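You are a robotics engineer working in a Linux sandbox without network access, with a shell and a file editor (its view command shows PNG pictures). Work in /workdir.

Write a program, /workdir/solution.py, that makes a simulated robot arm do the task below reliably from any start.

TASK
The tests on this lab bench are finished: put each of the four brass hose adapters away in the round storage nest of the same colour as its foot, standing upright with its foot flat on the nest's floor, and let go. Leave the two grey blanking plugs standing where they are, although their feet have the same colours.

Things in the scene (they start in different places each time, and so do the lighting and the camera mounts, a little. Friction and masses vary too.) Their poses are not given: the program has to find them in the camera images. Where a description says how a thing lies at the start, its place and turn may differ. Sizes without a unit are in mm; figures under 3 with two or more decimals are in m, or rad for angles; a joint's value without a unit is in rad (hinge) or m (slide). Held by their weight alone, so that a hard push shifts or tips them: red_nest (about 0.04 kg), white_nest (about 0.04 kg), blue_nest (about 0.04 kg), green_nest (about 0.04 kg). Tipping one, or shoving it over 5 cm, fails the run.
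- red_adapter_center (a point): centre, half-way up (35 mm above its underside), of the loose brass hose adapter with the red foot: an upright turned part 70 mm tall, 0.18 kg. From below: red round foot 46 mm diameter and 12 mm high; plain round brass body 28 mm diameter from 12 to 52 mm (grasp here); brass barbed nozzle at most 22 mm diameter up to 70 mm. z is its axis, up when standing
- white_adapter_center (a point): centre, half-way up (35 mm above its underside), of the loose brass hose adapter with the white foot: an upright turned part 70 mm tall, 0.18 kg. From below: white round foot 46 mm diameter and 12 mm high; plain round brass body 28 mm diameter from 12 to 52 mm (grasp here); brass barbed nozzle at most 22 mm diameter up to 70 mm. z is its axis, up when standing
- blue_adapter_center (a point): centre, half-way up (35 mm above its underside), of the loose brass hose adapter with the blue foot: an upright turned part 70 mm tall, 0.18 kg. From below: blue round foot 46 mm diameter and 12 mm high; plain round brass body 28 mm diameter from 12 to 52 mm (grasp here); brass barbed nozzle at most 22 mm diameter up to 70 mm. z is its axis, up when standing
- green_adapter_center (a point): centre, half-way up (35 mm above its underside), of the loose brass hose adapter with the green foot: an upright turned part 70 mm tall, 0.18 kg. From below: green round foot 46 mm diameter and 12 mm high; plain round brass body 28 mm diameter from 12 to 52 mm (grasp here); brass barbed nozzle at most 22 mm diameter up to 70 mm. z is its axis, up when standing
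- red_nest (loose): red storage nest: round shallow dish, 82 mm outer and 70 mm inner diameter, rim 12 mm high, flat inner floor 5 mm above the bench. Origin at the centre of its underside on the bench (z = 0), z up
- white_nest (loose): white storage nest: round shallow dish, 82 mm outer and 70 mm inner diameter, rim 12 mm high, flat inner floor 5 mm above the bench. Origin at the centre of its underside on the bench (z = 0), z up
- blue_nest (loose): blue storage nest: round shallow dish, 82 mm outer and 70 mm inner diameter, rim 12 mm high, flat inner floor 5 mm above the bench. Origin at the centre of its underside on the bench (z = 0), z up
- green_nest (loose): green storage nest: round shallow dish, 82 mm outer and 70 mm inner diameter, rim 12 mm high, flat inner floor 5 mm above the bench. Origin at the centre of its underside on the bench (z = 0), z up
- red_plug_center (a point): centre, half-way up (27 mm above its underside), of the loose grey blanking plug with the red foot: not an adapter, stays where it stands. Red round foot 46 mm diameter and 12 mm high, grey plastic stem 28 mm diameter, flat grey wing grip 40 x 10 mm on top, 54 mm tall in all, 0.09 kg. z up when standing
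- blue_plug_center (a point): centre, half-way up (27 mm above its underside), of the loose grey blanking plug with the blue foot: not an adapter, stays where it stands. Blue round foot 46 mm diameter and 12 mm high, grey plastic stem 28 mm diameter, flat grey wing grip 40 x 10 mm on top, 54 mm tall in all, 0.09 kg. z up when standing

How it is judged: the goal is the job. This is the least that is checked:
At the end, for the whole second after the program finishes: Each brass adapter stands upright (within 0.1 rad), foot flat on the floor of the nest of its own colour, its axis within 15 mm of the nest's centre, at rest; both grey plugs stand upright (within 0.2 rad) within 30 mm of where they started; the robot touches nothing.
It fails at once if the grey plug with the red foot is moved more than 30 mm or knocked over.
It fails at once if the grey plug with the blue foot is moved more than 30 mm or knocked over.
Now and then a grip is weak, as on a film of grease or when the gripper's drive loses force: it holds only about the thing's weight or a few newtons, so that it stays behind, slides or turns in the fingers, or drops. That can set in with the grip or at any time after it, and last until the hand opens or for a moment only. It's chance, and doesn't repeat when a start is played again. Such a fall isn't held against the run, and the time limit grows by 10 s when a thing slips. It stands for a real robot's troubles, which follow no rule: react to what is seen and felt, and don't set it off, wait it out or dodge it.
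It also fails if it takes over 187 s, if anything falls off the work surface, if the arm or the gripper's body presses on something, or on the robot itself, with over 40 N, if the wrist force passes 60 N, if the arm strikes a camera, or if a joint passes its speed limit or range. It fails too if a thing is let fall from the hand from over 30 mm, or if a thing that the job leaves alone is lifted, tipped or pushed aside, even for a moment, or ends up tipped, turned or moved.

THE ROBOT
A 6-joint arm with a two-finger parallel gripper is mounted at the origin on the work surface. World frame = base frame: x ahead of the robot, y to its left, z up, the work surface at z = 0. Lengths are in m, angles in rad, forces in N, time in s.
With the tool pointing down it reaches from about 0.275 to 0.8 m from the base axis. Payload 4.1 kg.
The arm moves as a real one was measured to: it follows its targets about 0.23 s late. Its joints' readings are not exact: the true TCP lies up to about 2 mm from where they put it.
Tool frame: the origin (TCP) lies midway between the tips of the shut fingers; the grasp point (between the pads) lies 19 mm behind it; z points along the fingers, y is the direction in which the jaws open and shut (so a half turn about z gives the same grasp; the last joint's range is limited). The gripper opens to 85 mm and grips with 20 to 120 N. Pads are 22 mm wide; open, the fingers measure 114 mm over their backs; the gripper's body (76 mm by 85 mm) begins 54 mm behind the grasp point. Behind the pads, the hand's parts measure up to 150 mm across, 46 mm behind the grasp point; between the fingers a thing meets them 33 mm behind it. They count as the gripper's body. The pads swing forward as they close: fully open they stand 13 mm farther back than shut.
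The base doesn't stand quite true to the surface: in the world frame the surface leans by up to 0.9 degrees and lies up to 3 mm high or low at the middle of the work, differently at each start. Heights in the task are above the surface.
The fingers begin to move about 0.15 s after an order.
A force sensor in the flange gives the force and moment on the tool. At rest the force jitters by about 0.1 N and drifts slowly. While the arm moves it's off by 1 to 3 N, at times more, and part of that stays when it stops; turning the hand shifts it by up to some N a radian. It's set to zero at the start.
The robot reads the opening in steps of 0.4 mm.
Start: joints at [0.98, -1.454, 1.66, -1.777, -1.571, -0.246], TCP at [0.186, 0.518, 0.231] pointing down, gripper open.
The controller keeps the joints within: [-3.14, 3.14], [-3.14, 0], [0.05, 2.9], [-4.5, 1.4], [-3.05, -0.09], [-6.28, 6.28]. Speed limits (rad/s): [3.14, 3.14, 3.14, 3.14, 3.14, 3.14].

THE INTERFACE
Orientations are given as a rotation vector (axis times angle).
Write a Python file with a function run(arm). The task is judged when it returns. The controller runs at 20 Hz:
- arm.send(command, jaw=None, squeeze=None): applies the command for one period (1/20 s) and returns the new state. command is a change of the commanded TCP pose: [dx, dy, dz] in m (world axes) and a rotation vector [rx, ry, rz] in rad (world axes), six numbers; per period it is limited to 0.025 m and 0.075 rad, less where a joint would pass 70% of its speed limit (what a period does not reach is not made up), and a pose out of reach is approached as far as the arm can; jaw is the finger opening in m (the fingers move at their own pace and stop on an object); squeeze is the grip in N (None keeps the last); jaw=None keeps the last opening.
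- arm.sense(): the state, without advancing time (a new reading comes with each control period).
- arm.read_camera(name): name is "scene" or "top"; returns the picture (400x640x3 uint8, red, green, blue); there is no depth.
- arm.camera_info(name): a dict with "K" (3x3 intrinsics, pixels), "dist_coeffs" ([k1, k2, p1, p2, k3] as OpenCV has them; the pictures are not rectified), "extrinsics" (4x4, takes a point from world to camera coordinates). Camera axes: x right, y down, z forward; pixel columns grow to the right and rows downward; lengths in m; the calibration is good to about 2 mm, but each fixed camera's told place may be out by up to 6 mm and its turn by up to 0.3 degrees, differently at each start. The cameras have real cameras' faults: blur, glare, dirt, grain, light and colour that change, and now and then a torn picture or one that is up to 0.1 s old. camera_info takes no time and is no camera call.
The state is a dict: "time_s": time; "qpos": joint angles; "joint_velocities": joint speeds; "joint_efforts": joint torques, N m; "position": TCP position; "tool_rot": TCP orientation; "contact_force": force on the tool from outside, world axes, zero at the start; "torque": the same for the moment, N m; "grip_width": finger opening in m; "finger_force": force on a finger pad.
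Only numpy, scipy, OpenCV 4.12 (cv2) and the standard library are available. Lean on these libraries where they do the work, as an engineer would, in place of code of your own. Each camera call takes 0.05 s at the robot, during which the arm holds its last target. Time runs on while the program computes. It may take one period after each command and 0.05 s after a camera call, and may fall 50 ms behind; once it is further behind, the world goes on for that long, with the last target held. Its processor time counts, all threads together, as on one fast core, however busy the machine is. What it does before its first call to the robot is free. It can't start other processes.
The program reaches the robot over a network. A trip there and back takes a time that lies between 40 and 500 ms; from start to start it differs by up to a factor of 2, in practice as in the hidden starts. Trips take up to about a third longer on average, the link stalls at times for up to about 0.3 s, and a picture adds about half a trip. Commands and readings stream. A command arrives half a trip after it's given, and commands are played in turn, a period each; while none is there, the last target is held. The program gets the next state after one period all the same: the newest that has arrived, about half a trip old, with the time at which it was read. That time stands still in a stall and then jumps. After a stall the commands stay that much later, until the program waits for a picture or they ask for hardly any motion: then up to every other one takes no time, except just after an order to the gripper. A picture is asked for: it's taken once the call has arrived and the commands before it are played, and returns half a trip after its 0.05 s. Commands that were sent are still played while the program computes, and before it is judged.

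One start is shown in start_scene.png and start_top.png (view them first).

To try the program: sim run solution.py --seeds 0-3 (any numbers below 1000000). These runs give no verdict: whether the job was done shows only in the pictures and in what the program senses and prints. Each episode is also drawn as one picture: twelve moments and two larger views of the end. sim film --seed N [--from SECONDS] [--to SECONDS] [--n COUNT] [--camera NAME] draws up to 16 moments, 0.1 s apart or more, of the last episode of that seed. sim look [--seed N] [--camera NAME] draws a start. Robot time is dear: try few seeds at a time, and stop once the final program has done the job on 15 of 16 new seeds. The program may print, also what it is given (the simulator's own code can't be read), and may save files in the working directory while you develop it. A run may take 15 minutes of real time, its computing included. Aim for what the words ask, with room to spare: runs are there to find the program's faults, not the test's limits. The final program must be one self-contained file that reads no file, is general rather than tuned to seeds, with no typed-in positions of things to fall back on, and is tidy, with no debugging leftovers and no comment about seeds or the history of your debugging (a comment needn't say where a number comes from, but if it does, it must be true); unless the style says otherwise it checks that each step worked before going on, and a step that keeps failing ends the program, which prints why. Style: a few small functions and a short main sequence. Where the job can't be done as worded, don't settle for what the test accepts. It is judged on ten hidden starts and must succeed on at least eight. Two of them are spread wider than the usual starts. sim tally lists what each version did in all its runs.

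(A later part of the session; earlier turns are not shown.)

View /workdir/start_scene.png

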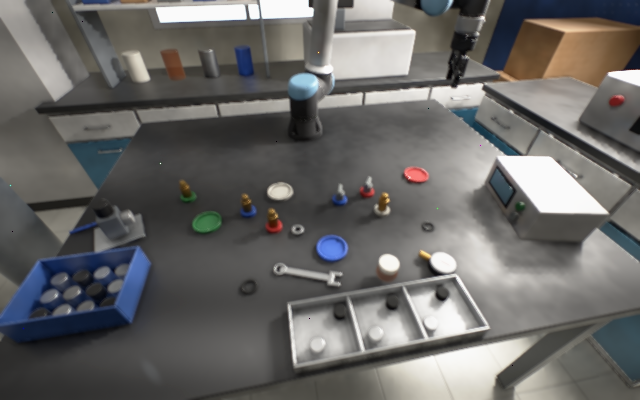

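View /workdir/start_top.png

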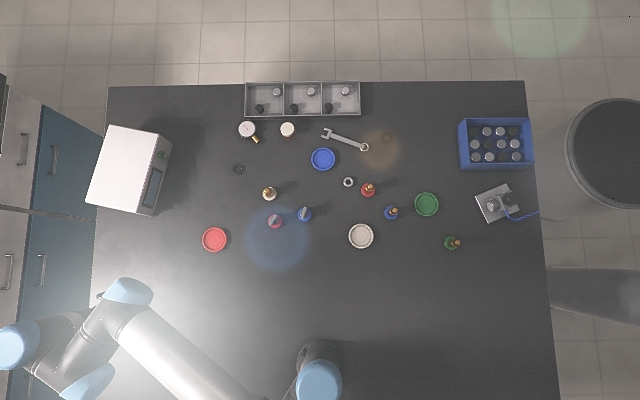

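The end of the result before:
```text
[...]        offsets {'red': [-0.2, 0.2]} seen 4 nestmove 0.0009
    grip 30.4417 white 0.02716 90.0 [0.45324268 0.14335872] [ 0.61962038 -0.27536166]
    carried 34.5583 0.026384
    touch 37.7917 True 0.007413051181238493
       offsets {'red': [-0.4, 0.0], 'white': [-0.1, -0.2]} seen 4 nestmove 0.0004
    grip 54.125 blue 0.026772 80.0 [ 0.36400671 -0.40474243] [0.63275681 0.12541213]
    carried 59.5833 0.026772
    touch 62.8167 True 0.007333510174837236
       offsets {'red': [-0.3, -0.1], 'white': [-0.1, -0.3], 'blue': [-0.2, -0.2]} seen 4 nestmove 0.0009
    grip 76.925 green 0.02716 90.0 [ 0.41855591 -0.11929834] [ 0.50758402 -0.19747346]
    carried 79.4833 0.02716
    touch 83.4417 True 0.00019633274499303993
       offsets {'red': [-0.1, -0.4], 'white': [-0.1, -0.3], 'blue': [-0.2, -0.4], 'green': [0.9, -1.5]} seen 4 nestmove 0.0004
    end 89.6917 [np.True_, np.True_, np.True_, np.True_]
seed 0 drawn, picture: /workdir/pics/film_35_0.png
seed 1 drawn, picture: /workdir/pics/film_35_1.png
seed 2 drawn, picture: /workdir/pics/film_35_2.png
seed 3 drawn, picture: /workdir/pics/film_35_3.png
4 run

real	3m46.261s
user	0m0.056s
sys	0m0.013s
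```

```bash
cd /workdir; python3 -c "import matplotlib" ; cat > pl.py <<'E'
import pickle,sys,numpy as np
L=pickle.load(open('logs/%s.pkl'%sys.argv[1],'rb'));a,b=map(float,sys.argv[2:4]);k=int(sys.argv[4]) if len(sys.argv)>4 else 1
p=L['st'][0][2]['position'].copy()
for i,(c,j,s) in enumerate(L['st']):
    p=p+c[:3]
    if a<=s['time_s']<=b and i%k==0: print('%.2f cz %.1f z %.2f'%(s['time_s'],p[2]*1e3,s['position'][2]*1e3),'e',((s['position']-p)[:2]*1e3).round(1),'F',s['contact_force'].round(1),'T',s['torque'].round(2),'w %.1f ff %.1f'%(s['grip_width']*1e3,s['finger_force']),j)
E
python3 pl.py r035811 102 106; echo; python3 pl.py r035811 29 35 2;echo;  python3 pl.py r035811 74 84 3; echo;python3 pl.py r014322 30 39 3
```

View /workdir/pics/film_35_3.png

```text
102.02 cz 54.0 z 54.94 e [-0.1  0.1] F [-0.4  1.  -1.5] T [-0.   -0.    0.02] w 27.2 ff 25.0 None
102.06 cz 53.5 z 54.64 e [-0.1  0.1] F [-0.6  1.  -1.3] T [-0.01 -0.    0.02] w 27.2 ff 25.0 None
102.11 cz 53.0 z 54.38 e [-0.1  0.1] F [-0.4  1.3 -1.4] T [-0.   -0.    0.02] w 27.2 ff 25.0 None
102.17 cz 52.5 z 54.18 e [-0.1  0.1] F [-0.6  1.1 -1.2] T [-0.   -0.01  0.01] w 27.2 ff 25.0 None
102.22 cz 52.0 z 54.08 e [-0.1  0.1] F [-0.4  1.5 -1.3] T [-0.01 -0.    0.01] w 27.2 ff 25.0 None
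102.26 cz 51.5 z 54.04 e [-0.  0.] F [-0.3  1.5 -1.1] T [-0.   -0.    0.02] w 27.2 ff 25.0 None
102.31 cz 51.0 z 53.99 e [-0.1  0.1] F [-0.5  1.5 -1.4] T [-0.   -0.01  0.02] w 27.2 ff 25.0 None
102.37 cz 50.5 z 53.93 e [-0.1  0.1] F [-0.4  1.5 -1.2] T [-0.    0.    0.02] w 27.2 ff 25.0 None
102.41 cz 50.0 z 53.82 e [-0.   0.1] F [-0.2  1.6 -1.2] T [-0.    0.    0.02] w 27.2 ff 25.0 None
102.44 cz 49.5 z 53.69 e [-0.   0.1] F [-0.   1.4 -1.3] T [-0.01 -0.    0.02] w 27.2 ff 25.0 None
102.52 cz 49.0 z 53.22 e [-0.   0.1] F [ 0.   1.8 -1.2] T [-0.01 -0.01  0.02] w 27.2 ff 25.0 None
102.57 cz 48.5 z 52.86 e [-0.1  0.1] F [-0.1  1.2 -1. ] T [ 0.   -0.01  0.02] w 27.2 ff 25.0 None
102.61 cz 48.0 z 52.52 e [-0.  0.] F [-0.1  1.2 -1. ] T [-0.   -0.01  0.02] w 27.2 ff 25.0 None
102.65 cz 47.5 z 52.16 e [-0.  0.] F [ 0.2  1.  -0.9] T [ 0.   -0.    0.02] w 27.2 ff 25.0 None
102.70 cz 47.0 z 51.68 e [-0.1  0.1] F [ 0.   1.1 -1.1] T [ 0.   -0.01  0.02] w 27.2 ff 25.0 None
102.76 cz 46.5 z 51.12 e [-0.   0.1] F [-0.3  1.5 -1. ] T [ 0.   -0.    0.02] w 27.2 ff 25.0 None
102.81 cz 46.0 z 50.65 e [-0.   0.1] F [-0.4  1.3 -1.4] T [ 0.   -0.01  0.01] w 27.2 ff 25.0 None
102.86 cz 45.5 z 50.17 e [-0.  0.] F [-0.2  1.4 -1.4] T [ 0.   -0.    0.02] w 27.2 ff 25.0 None
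102.92 cz 45.0 z 49.58 e [-0.1  0.1] F [-0.6  1.1 -1.2] T [-0.   -0.    0.02] w 27.2 ff 25.0 None
102.97 cz 44.5 z 49.10 e [-0.   0.1] F [-0.5  1.2 -1.3] T [-0.01 -0.    0.01] w 27.2 ff 25.0 None
103.01 cz 44.0 z 48.65 e [-0.1  0.1] F [-0.3  1.1 -1.4] T [-0.    0.    0.01] w 27.2 ff 25.0 None
103.07 cz 43.5 z 48.10 e [-0.  0.] F [-0.5  1.3 -1.6] T [ 0.   -0.    0.02] w 27.2 ff 25.0 None
103.12 cz 43.0 z 47.58 e [-0.1  0. ] F [-0.4  1.3 -1. ] T [-0.   -0.01  0.02] w 27.2 ff 25.0 None
103.17 cz 42.5 z 47.09 e [-0.1  0. ] F [-0.6  1.4 -1. ] T [-0.01 -0.01  0.02] w 27.2 ff 25.0 None
103.22 cz 42.0 z 46.58 e [-0.1  0.1] F [-0.7  1.4 -1.2] T [-0.   -0.01  0.02] w 27.2 ff 25.0 None
103.27 cz 41.5 z 46.08 e [-0.1  0.1] F [-0.5  1.5 -1.1] T [-0.   -0.    0.01] w 27.2 ff 25.0 None
103.32 cz 41.0 z 45.61 e [-0.   0.1] F [ 0.   1.6 -1.7] T [-0.   -0.    0.02] w 27.2 ff 25.0 None
103.36 cz 40.5 z 45.18 e [-0.1  0.1] F [-0.1  1.5 -1.5] T [-0.01 -0.01  0.01] w 27.2 ff 25.0 None
103.41 cz 40.0 z 44.70 e [-0.   0.1] F [-0.4  1.2 -1.4] T [-0.   -0.01  0.01] w 27.2 ff 25.0 None
103.46 cz 39.5 z 44.19 e [-0.  0.] F [-0.3  1.4 -1.4] T [-0.   -0.01  0.01] w 27.2 ff 25.0 None
103.50 cz 39.0 z 43.77 e [-0.   0.1] F [-0.5  1.6 -1.3] T [-0.01  0.    0.02] w 27.2 ff 25.0 None
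103.56 cz 38.5 z 43.17 e [-0.1  0.1] F [-0.2  1.4 -1.2] T [-0.01 -0.01  0.02] w 27.2 ff 25.0 None
103.62 cz 38.0 z 42.63 e [-0.  0.] F [-0.4  1.4 -1.3] T [ 0.   -0.    0.01] w 27.2 ff 25.0 None
103.66 cz 37.5 z 42.17 e [-0.   0.1] F [-0.6  1.5 -1.2] T [-0.01 -0.02  0.02] w 27.2 ff 25.0 None
103.72 cz 37.0 z 41.59 e [-0.1  0.1] F [ 0.1  1.4 -1.1] T [-0.   -0.01  0.01] w 27.2 ff 25.0 None
103.76 cz 36.5 z 41.17 e [-0.1  0.1] F [-0.1  1.7 -1.4] T [-0.01 -0.    0.01] w 27.2 ff 25.0 None
103.81 cz 36.0 z 40.68 e [-0.  0.] F [-0.1  1.8 -1.4] T [-0.02 -0.01  0.01] w 27.2 ff 25.0 None
103.86 cz 35.5 z 40.18 e [-0.  0.] F [-0.4  1.4 -1.3] T [-0.01  0.    0.02] w 27.2 ff 25.0 None
103.92 cz 35.0 z 39.58 e [-0.1  0.1] F [-0.   1.4 -1.4] T [-0.   -0.    0.01] w 27.2 ff 25.0 None
103.96 cz 34.5 z 39.18 e [-0.   0.1] F [-0.2  1.1 -1.2] T [-0.01 -0.    0.02] w 27.2 ff 25.0 None
104.00 cz 34.0 z 38.76 e [-0.1  0.1] F [-0.   1.1 -1.4] T [-0.   -0.    0.02] w 27.2 ff 25.0 None
104.06 cz 33.5 z 38.18 e [-0.1  0.1] F [ 0.   1.5 -1.5] T [-0.01  0.    0.01] w 27.2 ff 25.0 None
104.11 cz 33.0 z 37.67 e [-0.   0.1] F [ 0.1  1.3 -1. ] T [ 0.   -0.    0.02] w 27.2 ff 25.0 None
104.15 cz 32.5 z 37.28 e [-0.   0.1] F [ 0.3  1.6 -0.9] T [ 0.   -0.    0.01] w 27.2 ff 25.0 None
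104.22 cz 32.0 z 36.60 e [-0.   0.1] F [-0.1  1.9 -1.4] T [-0.   -0.    0.02] w 27.2 ff 25.0 None
104.27 cz 31.5 z 36.09 e [-0.   0.1] F [-0.2  1.3 -1.3] T [ 0.   -0.    0.01] w 27.2 ff 25.0 None
104.31 cz 31.0 z 35.66 e [-0.1  0.1] F [-0.5  1.4 -1.4] T [ 0.   -0.    0.02] w 27.2 ff 25.0 None
104.37 cz 30.5 z 35.10 e [-0.1  0.1] F [-0.5  1.7 -0.9] T [-0.   -0.01  0.02] w 27.2 ff 25.0 None
104.40 cz 30.0 z 34.77 e [-0.   0.1] F [-0.2  1.8 -1.1] T [-0.   -0.01  0.01] w 27.2 ff 25.0 None
104.43 cz 29.5 z 34.43 e [-0.1  0.1] F [-0.3  1.4 -1.1] T [-0.01 -0.01  0.02] w 27.2 ff 25.0 None
104.50 cz 29.0 z 33.77 e [-0.   0.1] F [ 0.   1.6 -0.8] T [-0.01 -0.    0.01] w 27.2 ff 25.0 None
104.57 cz 28.5 z 33.08 e [-0.   0.1] F [-0.   1.7 -1.2] T [-0.   -0.    0.02] w 27.2 ff 25.0 None
104.60 cz 28.0 z 32.82 e [-0.  0.] F [-2.1  2.3  8.1] T [0.26 0.34 0.03] w 27.2 ff 25.9 None
104.65 cz 32.9 z 32.70 e [ 0.3 -0.3] F [-2.5  4.  16.1] T [0.66 0.67 0.02] w 27.2 ff 26.7 None
104.72 cz 32.9 z 32.54 e [ 0.6 -0.6] F [-5.   5.3 27.6] T [1.11 1.14 0.02] w 27.2 ff 27.7 None
104.72 cz 32.9 z 32.54 e [ 0.6 -0.6] F [-5.   5.3 27.6] T [1.11 1.14 0.02] w 27.2 ff 27.7 0.02716
104.72 cz 32.9 z 32.54 e [ 0.6 -0.6] F [-5.   5.3 27.6] T [1.11 1.14 0.02] w 27.2 ff 27.7 0.029686153846153845

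29.07 cz 30.9 z 42.07 e [ 0.1 -0. ] F [-0.1  1.  -0.3] T [-0.02 -0.    0.02] w 60.1 ff 0.0 None
29.18 cz 30.9 z 36.53 e [ 0. -0.] F [-0.8  1.4  0.2] T [-0.01 -0.    0.02] w 60.1 ff 0.0 None
29.26 cz 30.9 z 33.79 e [-0.  0.] F [-1.   1.5  0.5] T [-0.02 -0.    0.02] w 60.1 ff 0.0 None
29.37 cz 30.9 z 32.05 e [-0. -0.] F [-0.6  1.4  0.4] T [-0.01 -0.01  0.02] w 60.1 ff 0.0 None
29.48 cz 30.9 z 31.37 e [-0. -0.] F [-0.7  1.8  0.5] T [-0.01 -0.02  0.01] w 60.1 ff 0.0 0.06014
29.57 cz 30.9 z 31.10 e [0. 0.] F [-0.9  1.4  0.3] T [-0.01 -0.01  0.02] w 60.1 ff 0.0 0.05088769230769231
29.68 cz 30.9 z 31.01 e [ 0. -0.] F [-1.1  1.5  0.4] T [-0.01 -0.01  0.01] w 60.1 ff 0.0 0.041635384615384616
29.77 cz 30.9 z 30.93 e [ 0. -0.] F [-1.1  1.6  0.5] T [-0.   -0.01  0.02] w 60.1 ff 0.0 0.032383076923076924
29.87 cz 30.9 z 30.94 e [ 0. -0.] F [-1.1  1.5  0.4] T [-0.01 -0.01  0.02] w 60.1 ff 0.0 0.023130769230769233
29.98 cz 30.9 z 30.93 e [ 0. -0.] F [-1.2  1.5  0.5] T [-0.01 -0.01  0.02] w 50.4 ff 0.0 0.013878461538461541
30.07 cz 30.9 z 30.90 e [0. 0.] F [-1.   1.4  0.2] T [-0.01 -0.01  0.02] w 41.1 ff 0.0 0.004626153846153849
30.17 cz 30.9 z 30.92 e [ 0. -0.] F [-1.4  0.3  1.1] T [-0.28  0.02  0.03] w 32.6 ff 0.3 None
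30.27 cz 30.9 z 31.12 e [ 0.2 -0. ] F [-1.3  1.4  2.4] T [0.01 0.03 0.02] w 27.2 ff 25.5 None
30.36 cz 30.9 z 31.11 e [ 0.1 -0. ] F [-1.2  1.5  2.3] T [ 0.04 -0.    0.02] w 27.2 ff 25.4 None
30.47 cz 30.9 z 31.12 e [ 0.1 -0. ] F [-1.   1.5  2.3] T [ 0.05 -0.01  0.02] w 27.2 ff 25.4 None
30.57 cz 30.9 z 31.04 e [ 0.1 -0. ] F [-0.7  1.4  0.6] T [ 0.04 -0.07  0.02] w 27.5 ff 6.2 None
30.63 cz 31.3 z 31.02 e [ 0.1 -0. ] F [-1.2  1.6  0.9] T [ 0.04 -0.05  0.01] w 27.5 ff 6.0 None
30.63 cz 34.5 z 31.02 e [ 0.1 -0. ] F [-1.2  1.6  0.9] T [ 0.04 -0.05  0.01] w 27.5 ff 6.0 None
30.63 cz 40.5 z 31.02 e [ 0.1 -0. ] F [-1.2  1.6  0.9] T [ 0.04 -0.05  0.01] w 27.5 ff 6.0 None
30.97 cz 48.9 z 30.97 e [0.1 0. ] F [-0.9  1.4  0.8] T [ 0.03 -0.05  0.02] w 27.5 ff 5.9 None
31.07 cz 59.2 z 31.00 e [ 0.1 -0. ] F [-0.9  1.6  0.7] T [ 0.03 -0.06  0.02] w 27.5 ff 5.9 None
31.17 cz 70.5 z 31.15 e [-0.   0.1] F [-0.9  1.6 -0.5] T [ 0.07 -0.02  0.02] w 27.5 ff 5.7 None
31.27 cz 82.1 z 32.84 e [-0.1  0. ] F [-0.5  1.5 -1.1] T [ 0.04 -0.01  0.02] w 27.5 ff 5.3 None
31.38 cz 93.0 z 36.64 e [-0.1  0. ] F [-0.6  1.2 -0.4] T [-0.05 -0.01  0.02] w 27.5 ff 4.5 None
31.48 cz 102.4 z 42.81 e [-0. -0.] F [-1.   1.7 -1.2] T [-0.08  0.    0.01] w 27.5 ff 5.2 None
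31.56 cz 109.8 z 49.57 e [ 0. -0.] F [-1.3  0.9 -1.4] T [-0.08  0.    0.02] w 27.2 ff 5.8 None
31.67 cz 114.4 z 60.06 e [ 0.1 -0. ] F [-0.2  1.4 -0.6] T [ 0.09 -0.01  0.02] w 19.0 ff 7.3 None
31.77 cz 115.9 z 71.93 e [ 0.3 -0.1] F [-0.4  1.4 -0.4] T [ 0.08 -0.01  0.01] w 10.9 ff 0.0 None
31.88 cz 115.9 z 82.65 e [-1.9  2.7] F [-1.5  1.2 -1.1] T [-0.02 -0.01  0.02] w 0.0 ff 0.0 None
31.98 cz 115.9 z 92.79 e [-7.9 11. ] F [-0.5  1.4 -1.2] T [-0.02 -0.    0.02] w 0.0 ff 0.0 None
32.07 cz 115.8 z 100.88 e [-16.9  24.8] F [-0.8  1.6 -0.3] T [-0.02 -0.01  0.01] w 0.0 ff 0.0 None
32.17 cz 115.7 z 108.22 e [-27.3  43.9] F [-0.9  2.2 -0.3] T [-0.02 -0.01  0.02] w 0.0 ff 0.0 None
32.27 cz 115.5 z 112.10 e [-37.1  67.5] F [-0.5  1.7  0.1] T [-0.    0.01  0.01] w 0.0 ff 0.0 None
32.38 cz 115.3 z 114.41 e [-42.9  93.3] F [-1.1  2.7  0.1] T [0.04 0.04 0.01] w 0.0 ff 0.0 None
32.47 cz 115.0 z 115.27 e [-42.4 117.8] F [-1.6  2.4 -0.1] T [0.06 0.04 0.03] w 0.0 ff 0.0 None
32.58 cz 114.7 z 115.69 e [-33.8 136.1] F [-1.3  2.4  0.3] T [0.07 0.03 0.02] w 0.0 ff 0.0 None
32.67 cz 114.3 z 115.84 e [-20.9 148.4] F [-1.6  2.5 -0. ] T [ 0.07 -0.    0.02] w 0.0 ff 0.0 None
32.77 cz 114.1 z 115.82 e [ -4.2 148.6] F [-0.1  2.1  0.6] T [ 0.05 -0.03  0.02] w 0.0 ff 0.0 None
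32.88 cz 113.8 z 115.64 e [ 10.4 140.6] F [-2.2  2.3 -0.6] T [ 0.04 -0.05  0.02] w 0.0 ff 0.0 None
32.96 cz 113.7 z 115.40 e [ 19.7 128.2] F [-1.8  2.4 -0.6] T [ 0.01 -0.07  0.02] w 0.0 ff 0.0 None
33.08 cz 113.6 z 114.97 e [23.7 99.6] F [-1.1  1.  -0.6] T [-0.03 -0.06  0.02] w 0.0 ff 0.0 None
33.17 cz 113.6 z 114.66 e [21.9 73.2] F [ 0.2  0.8 -0. ] T [-0.07 -0.05  0.02] w 0.0 ff 0.0 None
33.26 cz 113.6 z 114.32 e [18.4 53.3] F [-0.1  1.3  0.1] T [-0.09 -0.03  0.01] w 0.0 ff 0.0 None
33.38 cz 113.6 z 114.04 e [11.9 30.3] F [-1.   1.2 -0.1] T [-0.11 -0.    0.02] w 0.0 ff 0.0 None
33.47 cz 113.6 z 113.82 e [ 7.1 17. ] F [-0.3  1.2  1. ] T [-0.12  0.02  0.01] w 0.0 ff 0.0 None
33.57 cz 113.6 z 113.68 e [3.5 7.9] F [-1.4  1.3 -0.3] T [-0.09  0.02  0.01] w 0.0 ff 0.0 None
33.67 cz 113.6 z 113.62 e [1.5 3.4] F [-1.1  1.6  0.2] T [-0.05  0.01  0.02] w 0.0 ff 0.0 None
33.77 cz 113.6 z 113.63 e [0.6 1.3] F [-0.9  1.6  0.4] T [-0.03 -0.    0.01] w 0.0 ff 0.0 None
33.88 cz 113.6 z 113.63 e [0.3 0.5] F [-1.   1.8  0. ] T [-0.02  0.    0.02] w 0.0 ff 0.0 None
33.97 cz 113.6 z 113.63 e [0.1 0.2] F [-0.6  1.6 -0.1] T [-0.02 -0.    0.01] w 0.0 ff 0.0 0.004615384615384615
34.06 cz 113.6 z 113.64 e [0.1 0.1] F [-0.5  1.6  0. ] T [-0.01 -0.01  0.02] w 0.0 ff 0.0 0.013846153846153845
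34.17 cz 113.6 z 113.61 e [0. 0.] F [-0.4  1.7 -0.3] T [-0.01 -0.    0.01] w 0.0 ff 0.0 0.023076923076923075
34.24 cz 113.6 z 113.58 e [0. 0.] F [-0.5  1.6 -0.2] T [-0.02  0.    0.02] w 0.0 ff 0.0 0.0323076923076923
34.38 cz 113.6 z 113.62 e [ 0. -0.] F [-0.6  1.6  0.2] T [-0.02 -0.01  0.01] w 4.3 ff 0.0 0.04153846153846154
34.47 cz 113.6 z 113.63 e [ 0. -0.] F [-0.4  1.8 -0.1] T [-0.02 -0.    0.01] w 13.2 ff 0.0 0.05076923076923076
34.47 cz 113.6 z 113.63 e [ 0. -0.] F [-0.4  1.8 -0.1] T [-0.02 -0.    0.01] w 13.2 ff 0.0 0.06
34.67 cz 113.6 z 113.62 e [0. 0.] F [-0.5  1.8 -0.1] T [-0.02 -0.    0.02] w 31.4 ff 0.0 None
34.77 cz 113.6 z 113.61 e [ 0. -0.] F [-0.5  1.9 -0.2] T [-0.02 -0.    0.03] w 40.7 ff 0.0 None
34.88 cz 113.6 z 113.64 e [ 0. -0.] F [-0.7  1.8  0.1] T [-0.01 -0.    0.02] w 45.0 ff 0.0 None
34.98 cz 113.6 z 113.60 e [0. 0.] F [-0.6  1.8  0.1] T [-0.01 -0.01  0.02] w 53.9 ff 0.0 None

74.13 cz 29.1 z 29.06 e [ 0. -0.] F [-0.8  1.6  0.5] T [-0.01 -0.01  0.01] w 38.4 ff 0.0 0.0
74.29 cz 29.1 z 29.25 e [ 0.1 -0.1] F [-1.   1.5  2.5] T [0.   0.04 0.03] w 27.2 ff 25.5 None
74.42 cz 29.1 z 29.22 e [ 0.1 -0.1] F [-0.6  1.3  2.4] T [ 0.02 -0.    0.02] w 27.2 ff 25.5 None
74.59 cz 29.1 z 29.21 e [ 0.1 -0.1] F [-0.7  1.7  2.3] T [ 0.03 -0.02  0.02] w 27.2 ff 25.5 None
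74.73 cz 30.6 z 29.24 e [ 0.1 -0.1] F [-0.8  1.6  2.3] T [ 0.03 -0.02  0.02] w 27.2 ff 25.5 None
74.88 cz 38.6 z 29.25 e [ 0.1 -0.1] F [-0.8  1.6  2.3] T [ 0.04 -0.01  0.02] w 27.2 ff 25.5 None
75.03 cz 52.0 z 29.26 e [ 0.1 -0.1] F [-0.5  1.6  0.9] T [ 0.02 -0.11  0.02] w 27.2 ff 25.4 None
75.16 cz 68.7 z 30.47 e [-0.1  0.1] F [-0.5  1.8 -1.6] T [-0.01 -0.    0.02] w 27.2 ff 25.0 None
75.34 cz 85.8 z 38.52 e [-0.1  0. ] F [-0.7  1.6 -1.9] T [-0.01 -0.01  0.02] w 27.2 ff 25.0 None
75.47 cz 100.6 z 49.08 e [-0.   0.1] F [-0.6  2.3 -2.5] T [-0.   -0.01  0.02] w 27.2 ff 25.0 None
75.64 cz 110.6 z 66.05 e [ 0.1 -0. ] F [-1.2  1.6 -1.6] T [-0.01 -0.02  0.01] w 27.2 ff 25.0 None
75.78 cz 114.1 z 80.57 e [ 0.1 -0.1] F [-1.8  1.3 -2.4] T [-0.01 -0.01  0.02] w 27.2 ff 25.0 None
75.92 cz 114.1 z 95.36 e [ 5.3 -8.9] F [-0.7  1.1 -1.3] T [-0.   -0.01  0.01] w 27.2 ff 25.0 None
76.08 cz 114.3 z 106.18 e [ 19.5 -33.3] F [-0.7  2.3 -1.2] T [-0.01 -0.01  0.01] w 27.2 ff 25.0 None
76.23 cz 114.5 z 111.67 e [ 39.2 -67. ] F [-0.1  1.  -1.4] T [-0.09 -0.06  0.01] w 27.2 ff 25.0 None
76.38 cz 114.7 z 113.31 e [ 55.9 -95.7] F [ 0.9  1.2 -1.3] T [-0.13 -0.07  0.02] w 27.2 ff 25.0 None
76.53 cz 114.9 z 114.04 e [  62.6 -106.5] F [-0.5  1.2 -1. ] T [-0.11 -0.06  0.01] w 27.2 ff 25.0 None
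76.69 cz 115.0 z 114.60 e [ 55.2 -93. ] F [-2.   1.5 -1.3] T [-0.04 -0.03  0.02] w 27.2 ff 25.0 None
76.83 cz 115.0 z 114.93 e [ 39.6 -65.7] F [-0.4  0.6 -1.3] T [0.03 0.01 0.02] w 27.2 ff 25.0 None
76.98 cz 115.0 z 115.10 e [ 20.1 -32.6] F [-1.   2.5 -1.5] T [0.09 0.05 0.02] w 27.2 ff 25.0 None
77.14 cz 115.0 z 115.07 e [  7.1 -11.2] F [-1.5  1.4 -1.1] T [0.12 0.06 0.01] w 27.2 ff 25.0 None
77.29 cz 115.0 z 114.98 e [ 2.1 -3.2] F [-0.7  2.2 -1.3] T [0.05 0.01 0.02] w 27.2 ff 25.0 None
77.43 cz 115.0 z 114.91 e [ 0.6 -0.9] F [-0.   1.6 -1.5] T [0.01 0.   0.01] w 27.2 ff 25.0 None
77.58 cz 112.8 z 114.88 e [ 0.1 -0.2] F [-0.2  1.4 -1.4] T [ 0.   -0.    0.01] w 27.2 ff 25.0 None
77.73 cz 102.1 z 114.86 e [-0. -0.] F [-0.3  1.4 -1.3] T [-0.01 -0.02  0.01] w 27.2 ff 25.0 None
77.88 cz 86.0 z 114.70 e [-0. -0.] F [-0.3  1.5 -1.5] T [-0.   -0.01  0.01] w 27.2 ff 25.0 None
78.03 cz 69.9 z 111.79 e [0. 0.] F [-0.2  1.3 -1.5] T [-0.01 -0.01  0.01] w 27.2 ff 25.0 None
78.16 cz 59.2 z 104.63 e [ 0.1 -0. ] F [-0.5  1.6 -0.1] T [-0.01 -0.01  0.01] w 27.2 ff 25.0 None
78.34 cz 57.0 z 87.86 e [ 0.1 -0. ] F [-0.6  2.2 -1.6] T [-0.01 -0.01  0.01] w 27.2 ff 25.0 None
78.48 cz 57.0 z 74.47 e [ 0. -0.] F [ 0.1  2.4 -1.7] T [0.   0.   0.02] w 27.2 ff 25.0 None
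78.64 cz 57.0 z 63.99 e [-0. -0.] F [-0.   1.8 -1.3] T [-0.   -0.01  0.02] w 27.2 ff 25.0 None
78.78 cz 57.0 z 59.20 e [-0.1  0. ] F [-0.6  1.9 -1.3] T [-0.   -0.01  0.02] w 27.2 ff 25.0 None
78.93 cz 56.5 z 57.51 e [-0.1  0. ] F [-0.3  1.6 -1.1] T [-0.01 -0.01  0.02] w 27.2 ff 25.0 None
79.09 cz 55.0 z 57.02 e [-0.1  0. ] F [-0.5  1.6 -1.3] T [ 0.   -0.01  0.01] w 27.2 ff 25.0 None
79.23 cz 53.5 z 56.89 e [-0.1  0. ] F [-0.3  2.  -1.1] T [-0.01 -0.02  0.02] w 27.2 ff 25.0 None
79.38 cz 52.0 z 56.27 e [-0.1  0. ] F [-0.3  1.6 -1.1] T [-0.01 -0.01  0.01] w 27.2 ff 25.0 None
79.53 cz 50.5 z 55.10 e [-0.1  0. ] F [-0.6  1.8 -1.2] T [-0.01 -0.01  0.01] w 27.2 ff 25.0 None
79.67 cz 49.0 z 53.69 e [-0.1  0. ] F [-0.6  1.8 -1.6] T [-0.01 -0.    0.01] w 27.2 ff 25.0 None
79.82 cz 47.5 z 52.30 e [-0.1  0. ] F [-0.4  1.3 -1. ] T [-0.01 -0.01  0.01] w 27.2 ff 25.0 None
79.97 cz 46.0 z 50.79 e [-0.1  0. ] F [-0.4  1.3 -1.2] T [-0.   -0.01  0.01] w 27.2 ff 25.0 None
80.14 cz 44.5 z 49.08 e [-0.1  0. ] F [-0.9  1.6 -1.7] T [-0.   -0.01  0.02] w 27.2 ff 25.0 None
80.28 cz 43.0 z 47.62 e [-0.1  0. ] F [-0.6  1.3 -1.1] T [-0.   -0.01  0.02] w 27.2 ff 25.0 None
80.44 cz 41.5 z 46.05 e [-0.1  0. ] F [-0.3  1.8 -1.3] T [-0.01 -0.01  0.01] w 27.2 ff 25.0 None
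80.58 cz 40.0 z 44.73 e [-0.1  0. ] F [-0.1  1.4 -1.3] T [-0.   -0.01  0.02] w 27.2 ff 25.0 None
80.73 cz 38.5 z 43.11 e [-0.1  0. ] F [-0.9  1.2 -1.6] T [-0.01 -0.01  0.02] w 27.2 ff 25.0 None
80.89 cz 37.0 z 41.55 e [-0.1  0. ] F [-0.4  1.7 -1.2] T [-0.01 -0.01  0.02] w 27.2 ff 25.0 None
81.03 cz 35.5 z 40.14 e [-0.1  0. ] F [-0.9  1.5 -1.1] T [-0.   -0.02  0.01] w 27.2 ff 25.0 None
81.18 cz 34.0 z 38.64 e [-0.1  0. ] F [-0.5  1.4 -1.4] T [ 0.   -0.01  0.01] w 27.2 ff 25.0 None
81.33 cz 32.5 z 37.13 e [-0.1  0. ] F [-0.5  1.7 -1.2] T [-0.01 -0.01  0.02] w 27.2 ff 25.0 None
81.49 cz 31.0 z 35.56 e [-0.1  0. ] F [-1.1  1.6  1.8] T [-0.11  0.13  0.02] w 27.2 ff 25.4 None
81.63 cz 29.5 z 34.41 e [ 0.2 -0.1] F [-0.2  1.5  2.9] T [-0.08  0.02  0.01] w 27.2 ff 26.3 None
81.79 cz 28.0 z 32.87 e [ 0.2 -0.1] F [-0.5  0.8  2.9] T [-0.08  0.01  0.01] w 27.2 ff 27.8 None
81.94 cz 28.0 z 31.38 e [ 0.2 -0.1] F [-0.5  1.   3.3] T [-0.07  0.    0.01] w 27.2 ff 29.2 None
82.07 cz 28.0 z 30.16 e [ 0.2 -0.1] F [-0.9  1.1  3.1] T [-0.06  0.    0.01] w 27.2 ff 30.3 None
82.23 cz 28.0 z 28.83 e [ 0.2 -0.1] F [-0.6  0.8  3.6] T [-0.04 -0.01  0.01] w 27.2 ff 31.6 None
82.39 cz 28.0 z 28.38 e [ 0.2 -0.1] F [-0.7  1.1  3.4] T [-0.03  0.    0.02] w 27.2 ff 32.0 None
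82.53 cz 28.0 z 28.25 e [ 0.2 -0.1] F [-1.   1.2  3.6] T [-0.03  0.01  0.01] w 27.2 ff 32.1 None
82.68 cz 28.0 z 28.23 e [ 0.2 -0.1] F [-0.6  1.   3.6] T [-0.03  0.    0.02] w 27.2 ff 32.2 0.03221230769230769
82.83 cz 28.0 z 28.22 e [ 0.2 -0.1] F [-0.6  1.   3.5] T [-0.03  0.    0.02] w 27.2 ff 32.2 0.03979076923076923
82.97 cz 28.0 z 28.23 e [ 0.2 -0.1] F [-0.8  1.1  3.5] T [-0.03  0.01  0.02] w 27.2 ff 32.2 0.04736923076923076
83.13 cz 28.0 z 28.00 e [ 0. -0.] F [-0.6  1.6 -0. ] T [-0.01 -0.01  0.02] w 34.5 ff 0.0 0.0549476923076923
83.29 cz 28.0 z 27.97 e [-0. -0.] F [-0.6  1.6  0.1] T [-0.02 -0.01  0.02] w 42.3 ff 0.0 None
83.44 cz 28.0 z 27.97 e [0. 0.] F [-0.9  1.8  0.2] T [-0.01 -0.    0.02] w 49.7 ff 0.0 None
83.58 cz 28.0 z 27.99 e [0. 0.] F [-0.7  1.7  0.1] T [-0.01 -0.    0.02] w 57.4 ff 0.0 None
83.74 cz 28.0 z 27.99 e [ 0. -0.] F [-0.8  1.7 -0. ] T [-0.01 -0.01  0.02] w 60.1 ff 0.0 None
83.88 cz 28.0 z 27.96 e [-0.  0.] F [-0.8  1.7 -0.1] T [-0.02 -0.    0.01] w 60.1 ff 0.0 None

30.06 cz 29.0 z 29.12 e [0.1 0. ] F [-1.8 -0.3  2.5] T [-0.    0.09  0.01] w 27.2 ff 25.3 None
30.21 cz 29.0 z 29.12 e [0.1 0. ] F [-1.8 -0.5  2.5] T [0.   0.09 0.  ] w 27.2 ff 25.3 None
30.35 cz 29.0 z 29.12 e [0.1 0. ] F [-1.8 -0.5  2.6] T [0.01 0.1  0.01] w 27.2 ff 25.3 None
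30.49 cz 29.4 z 29.12 e [ 0.1 -0. ] F [-1.8 -0.4  2.7] T [0.   0.1  0.01] w 27.2 ff 25.3 None
30.64 cz 35.2 z 29.11 e [0.1 0. ] F [-1.8 -0.5  2.5] T [0.   0.09 0.  ] w 27.2 ff 25.3 None
30.80 cz 47.0 z 29.20 e [-0.  0.] F [-1.5 -0.1 -1.4] T [-0.    0.04  0.  ] w 27.2 ff 24.9 None
30.94 cz 62.8 z 31.62 e [-0.2 -0. ] F [-1.6 -0.5 -1.7] T [-0.    0.02  0.02] w 27.2 ff 24.9 None
31.10 cz 80.1 z 39.64 e [-0.1 -0. ] F [-1.2 -0.7 -2.4] T [-0.01  0.01  0.  ] w 27.2 ff 24.9 None
31.24 cz 96.0 z 51.44 e [0. 0.] F [-1.8  0.4 -2. ] T [-0.01  0.01  0.01] w 27.2 ff 24.9 None
31.40 cz 107.8 z 67.84 e [ 0.1 -0. ] F [-1.7  0.2 -1.8] T [ 0.    0.01 -0.  ] w 27.2 ff 25.0 None
31.55 cz 113.6 z 84.02 e [ 0.2 -0. ] F [-1.4 -0.1 -1.9] T [-0.    0.01  0.  ] w 27.2 ff 25.0 None
31.69 cz 114.0 z 97.43 e [0.6 1.9] F [-1.5  0.1 -1.3] T [-0.    0.01  0.01] w 27.2 ff 25.0 None
31.86 cz 113.9 z 108.13 e [ 2.1 11.6] F [-1.3 -0.3 -2.4] T [-0.    0.01  0.  ] w 27.2 ff 25.0 None
32.00 cz 113.9 z 112.07 e [ 3.8 28.7] F [-1.4  0.  -2. ] T [ 0.04 -0.   -0.  ] w 27.2 ff 25.0 None
32.14 cz 113.9 z 113.33 e [ 2.9 49.2] F [-1.4 -0.4 -1.3] T [0.06 0.   0.01] w 27.2 ff 24.9 None
32.31 cz 113.9 z 113.71 e [-3.1 67.1] F [-1.1  0.1 -1.4] T [0.06 0.02 0.  ] w 26.4 ff 28.3 None
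32.45 cz 114.0 z 113.80 e [-14.8  83.6] F [-1.9 -0.3 -1.7] T [0.06 0.04 0.  ] w 26.4 ff 28.3 None
32.60 cz 114.2 z 113.83 e [-30.5  94.1] F [-1.5 -1.5 -1.8] T [0.04 0.06 0.  ] w 26.4 ff 28.3 None
32.75 cz 114.5 z 113.88 e [-46.6  99.3] F [-2.   0.6 -1.3] T [0.03 0.07 0.01] w 26.4 ff 28.3 None
32.91 cz 114.7 z 114.17 e [-58.1  98.7] F [-2.6 -0.8 -1.6] T [0.01 0.06 0.01] w 26.4 ff 28.3 None
33.05 cz 115.0 z 114.56 e [-65.4  99.8] F [-1.5 -1.2 -1.5] T [0.   0.05 0.  ] w 26.4 ff 28.3 None
33.20 cz 115.3 z 115.04 e [-64.8  97.8] F [-3.7 -0.  -1.5] T [-0.01  0.03  0.01] w 26.4 ff 28.3 None
33.35 cz 115.5 z 115.39 e [-57.9  94.4] F [-1.5 -2.8 -0.5] T [-0.01  0.01  0.01] w 26.4 ff 28.3 None
33.51 cz 115.6 z 115.67 e [-44.7  86.8] F [-2.7 -0.7  0.8] T [-0.02 -0.02  0.  ] w 26.4 ff 28.3 None
33.64 cz 115.7 z 115.76 e [-33.1  81. ] F [-1.1  1.5 -1.6] T [-0.02 -0.03  0.01] w 26.4 ff 28.3 None
33.79 cz 115.7 z 115.74 e [-20.1  66.9] F [-1.1  0.  -2.3] T [-0.04 -0.04  0.  ] w 26.4 ff 28.3 None
33.95 cz 115.7 z 115.68 e [-9.9 47.2] F [-1.6 -0.9 -2.6] T [-0.05 -0.03 -0.  ] w 26.4 ff 28.3 None
34.10 cz 115.7 z 115.62 e [-4.2 26.7] F [-0.8 -1.  -1.8] T [-0.06 -0.01  0.  ] w 26.4 ff 28.3 None
34.24 cz 115.7 z 115.60 e [-1.6 11.9] F [-1.7 -0.5 -2.3] T [-0.07 -0.    0.01] w 26.4 ff 28.4 None
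34.39 cz 115.7 z 115.54 e [-0.5  3.8] F [-2.  -0.8 -1.6] T [-0.05  0.01  0.01] w 26.4 ff 28.4 None
34.56 cz 115.7 z 115.56 e [-0.2  1. ] F [-1.4 -0.  -2. ] T [-0.01  0.    0.  ] w 26.4 ff 28.4 None
34.70 cz 110.8 z 115.55 e [-0.1  0.3] F [-1.3 -0.1 -1.8] T [-0.01  0.01 -0.  ] w 26.4 ff 28.4 None
34.85 cz 97.8 z 115.54 e [-0.1  0.1] F [-1.5 -0.2 -1.7] T [0.   0.   0.01] w 26.4 ff 28.4 None
35.00 cz 81.1 z 113.43 e [0. 0.] F [-1.3  0.  -1.3] T [-0.01  0.01  0.  ] w 26.4 ff 28.4 None
35.15 cz 66.2 z 105.40 e [ 0. -0.] F [-1.5 -0.3 -0.4] T [-0.    0.01  0.01] w 26.4 ff 28.4 None
35.29 cz 58.3 z 92.82 e [ 0.1 -0. ] F [-1.8 -0.1 -0.6] T [-0.01  0.02  0.01] w 26.4 ff 28.4 None
35.45 cz 57.7 z 76.94 e [ 0. -0.] F [-1.9 -0.1 -2.1] T [-0.01  0.02  0.01] w 26.4 ff 28.4 None
35.60 cz 57.7 z 65.23 e [-0.1  0. ] F [-2.  -0.7 -1.8] T [-0.01  0.01  0.  ] w 26.4 ff 28.4 None
35.75 cz 57.7 z 59.83 e [-0.1  0.1] F [-1.  -1.1 -1.7] T [-0.02  0.02  0.  ] w 26.4 ff 28.4 None
35.90 cz 57.2 z 58.17 e [-0.1  0.1] F [-1.4 -0.2 -1.6] T [0.   0.01 0.01] w 26.4 ff 28.4 None
36.05 cz 55.7 z 57.74 e [-0.1  0. ] F [-1.4 -0.5 -1.6] T [-0.01  0.01  0.  ] w 26.4 ff 28.4 None
36.20 cz 54.2 z 57.45 e [-0.1  0. ] F [-1.4 -0.  -1.4] T [0.   0.01 0.  ] w 26.4 ff 28.4 None
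36.35 cz 52.7 z 56.44 e [-0.1  0.1] F [-1.6 -0.3 -1.2] T [-0.    0.02  0.  ] w 26.4 ff 28.4 None
36.50 cz 51.2 z 55.11 e [-0.1  0.1] F [-1.8 -0.5 -1.1] T [-0.    0.02  0.  ] w 26.4 ff 28.4 None
36.65 cz 49.7 z 53.65 e [-0.1  0.1] F [-1.7 -0.5 -1.2] T [ 0.    0.02 -0.  ] w 26.4 ff 28.4 None
36.80 cz 48.2 z 52.19 e [-0.1  0. ] F [-1.5 -0.4 -1.4] T [-0.01  0.01  0.01] w 26.4 ff 28.4 None
36.95 cz 46.7 z 50.68 e [-0.1  0.1] F [-1.4 -0.4 -1.5] T [-0.01  0.01  0.  ] w 26.4 ff 28.4 None
37.11 cz 45.2 z 49.06 e [-0.1  0.1] F [-0.8 -0.7 -1.4] T [0.   0.01 0.  ] w 26.4 ff 28.4 None
37.25 cz 43.7 z 47.69 e [-0.1  0.1] F [-1.4 -0.1 -1.3] T [-0.01  0.01  0.  ] w 26.4 ff 28.4 None
37.41 cz 42.2 z 46.09 e [-0.1  0.1] F [-1.2 -0.2 -1.1] T [-0.    0.02  0.  ] w 26.4 ff 28.4 None
37.55 cz 40.7 z 44.67 e [-0.1  0.1] F [-0.9 -0.6 -1.4] T [-0.    0.01  0.01] w 26.4 ff 28.4 None
37.70 cz 39.2 z 43.23 e [-0.1  0. ] F [-2.5 -0.7  3.5] T [0.08 0.33 0.02] w 26.4 ff 28.8 None
37.84 cz 43.1 z 42.94 e [ 0.4 -0.3] F [-5.4  1.3 16. ] T [0.66 0.97 0.02] w 26.4 ff 29.9 None
38.01 cz 43.1 z 42.66 e [ 1.  -0.6] F [-8.3  3.3 29.3] T [1.2  1.72 0.02] w 26.4 ff 31.1 0.031555692307692305
38.15 cz 43.1 z 43.03 e [ 0.8 -0.5] F [ 0.1 -1.2  8.6] T [-0.13 -0.45  0.  ] w 26.4 ff 29.3 0.03931323076923077
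38.31 cz 43.1 z 42.86 e [ 0.1 -0.1] F [-1.8 -0.3 -0.2] T [0.01 0.03 0.01] w 30.3 ff 0.0 0.04707076923076923
38.44 cz 43.1 z 43.00 e [ 0. -0.] F [-1.6 -0.7 -0.1] T [-0.    0.01  0.  ] w 36.5 ff 0.0 0.05482830769230769
38.59 cz 43.1 z 43.11 e [0. 0.] F [-1.3 -0.7 -0.2] T [-0.01  0.02  0.01] w 44.2 ff 0.0 None
38.76 cz 43.1 z 43.15 e [ 0. -0.] F [-1.4 -0.8 -0. ] T [-0.01  0.03  0.01] w 53.5 ff 0.0 None
38.90 cz 43.1 z 43.13 e [-0.  0.] F [-1.5 -0.6 -0. ] T [-0.01  0.02  0.01] w 59.8 ff 0.0 None
Traceback (most recent call last):
  File "<string>", line 1, in <module>
    import matplotlib
ModuleNotFoundError: No module named 'matplotlib'
```

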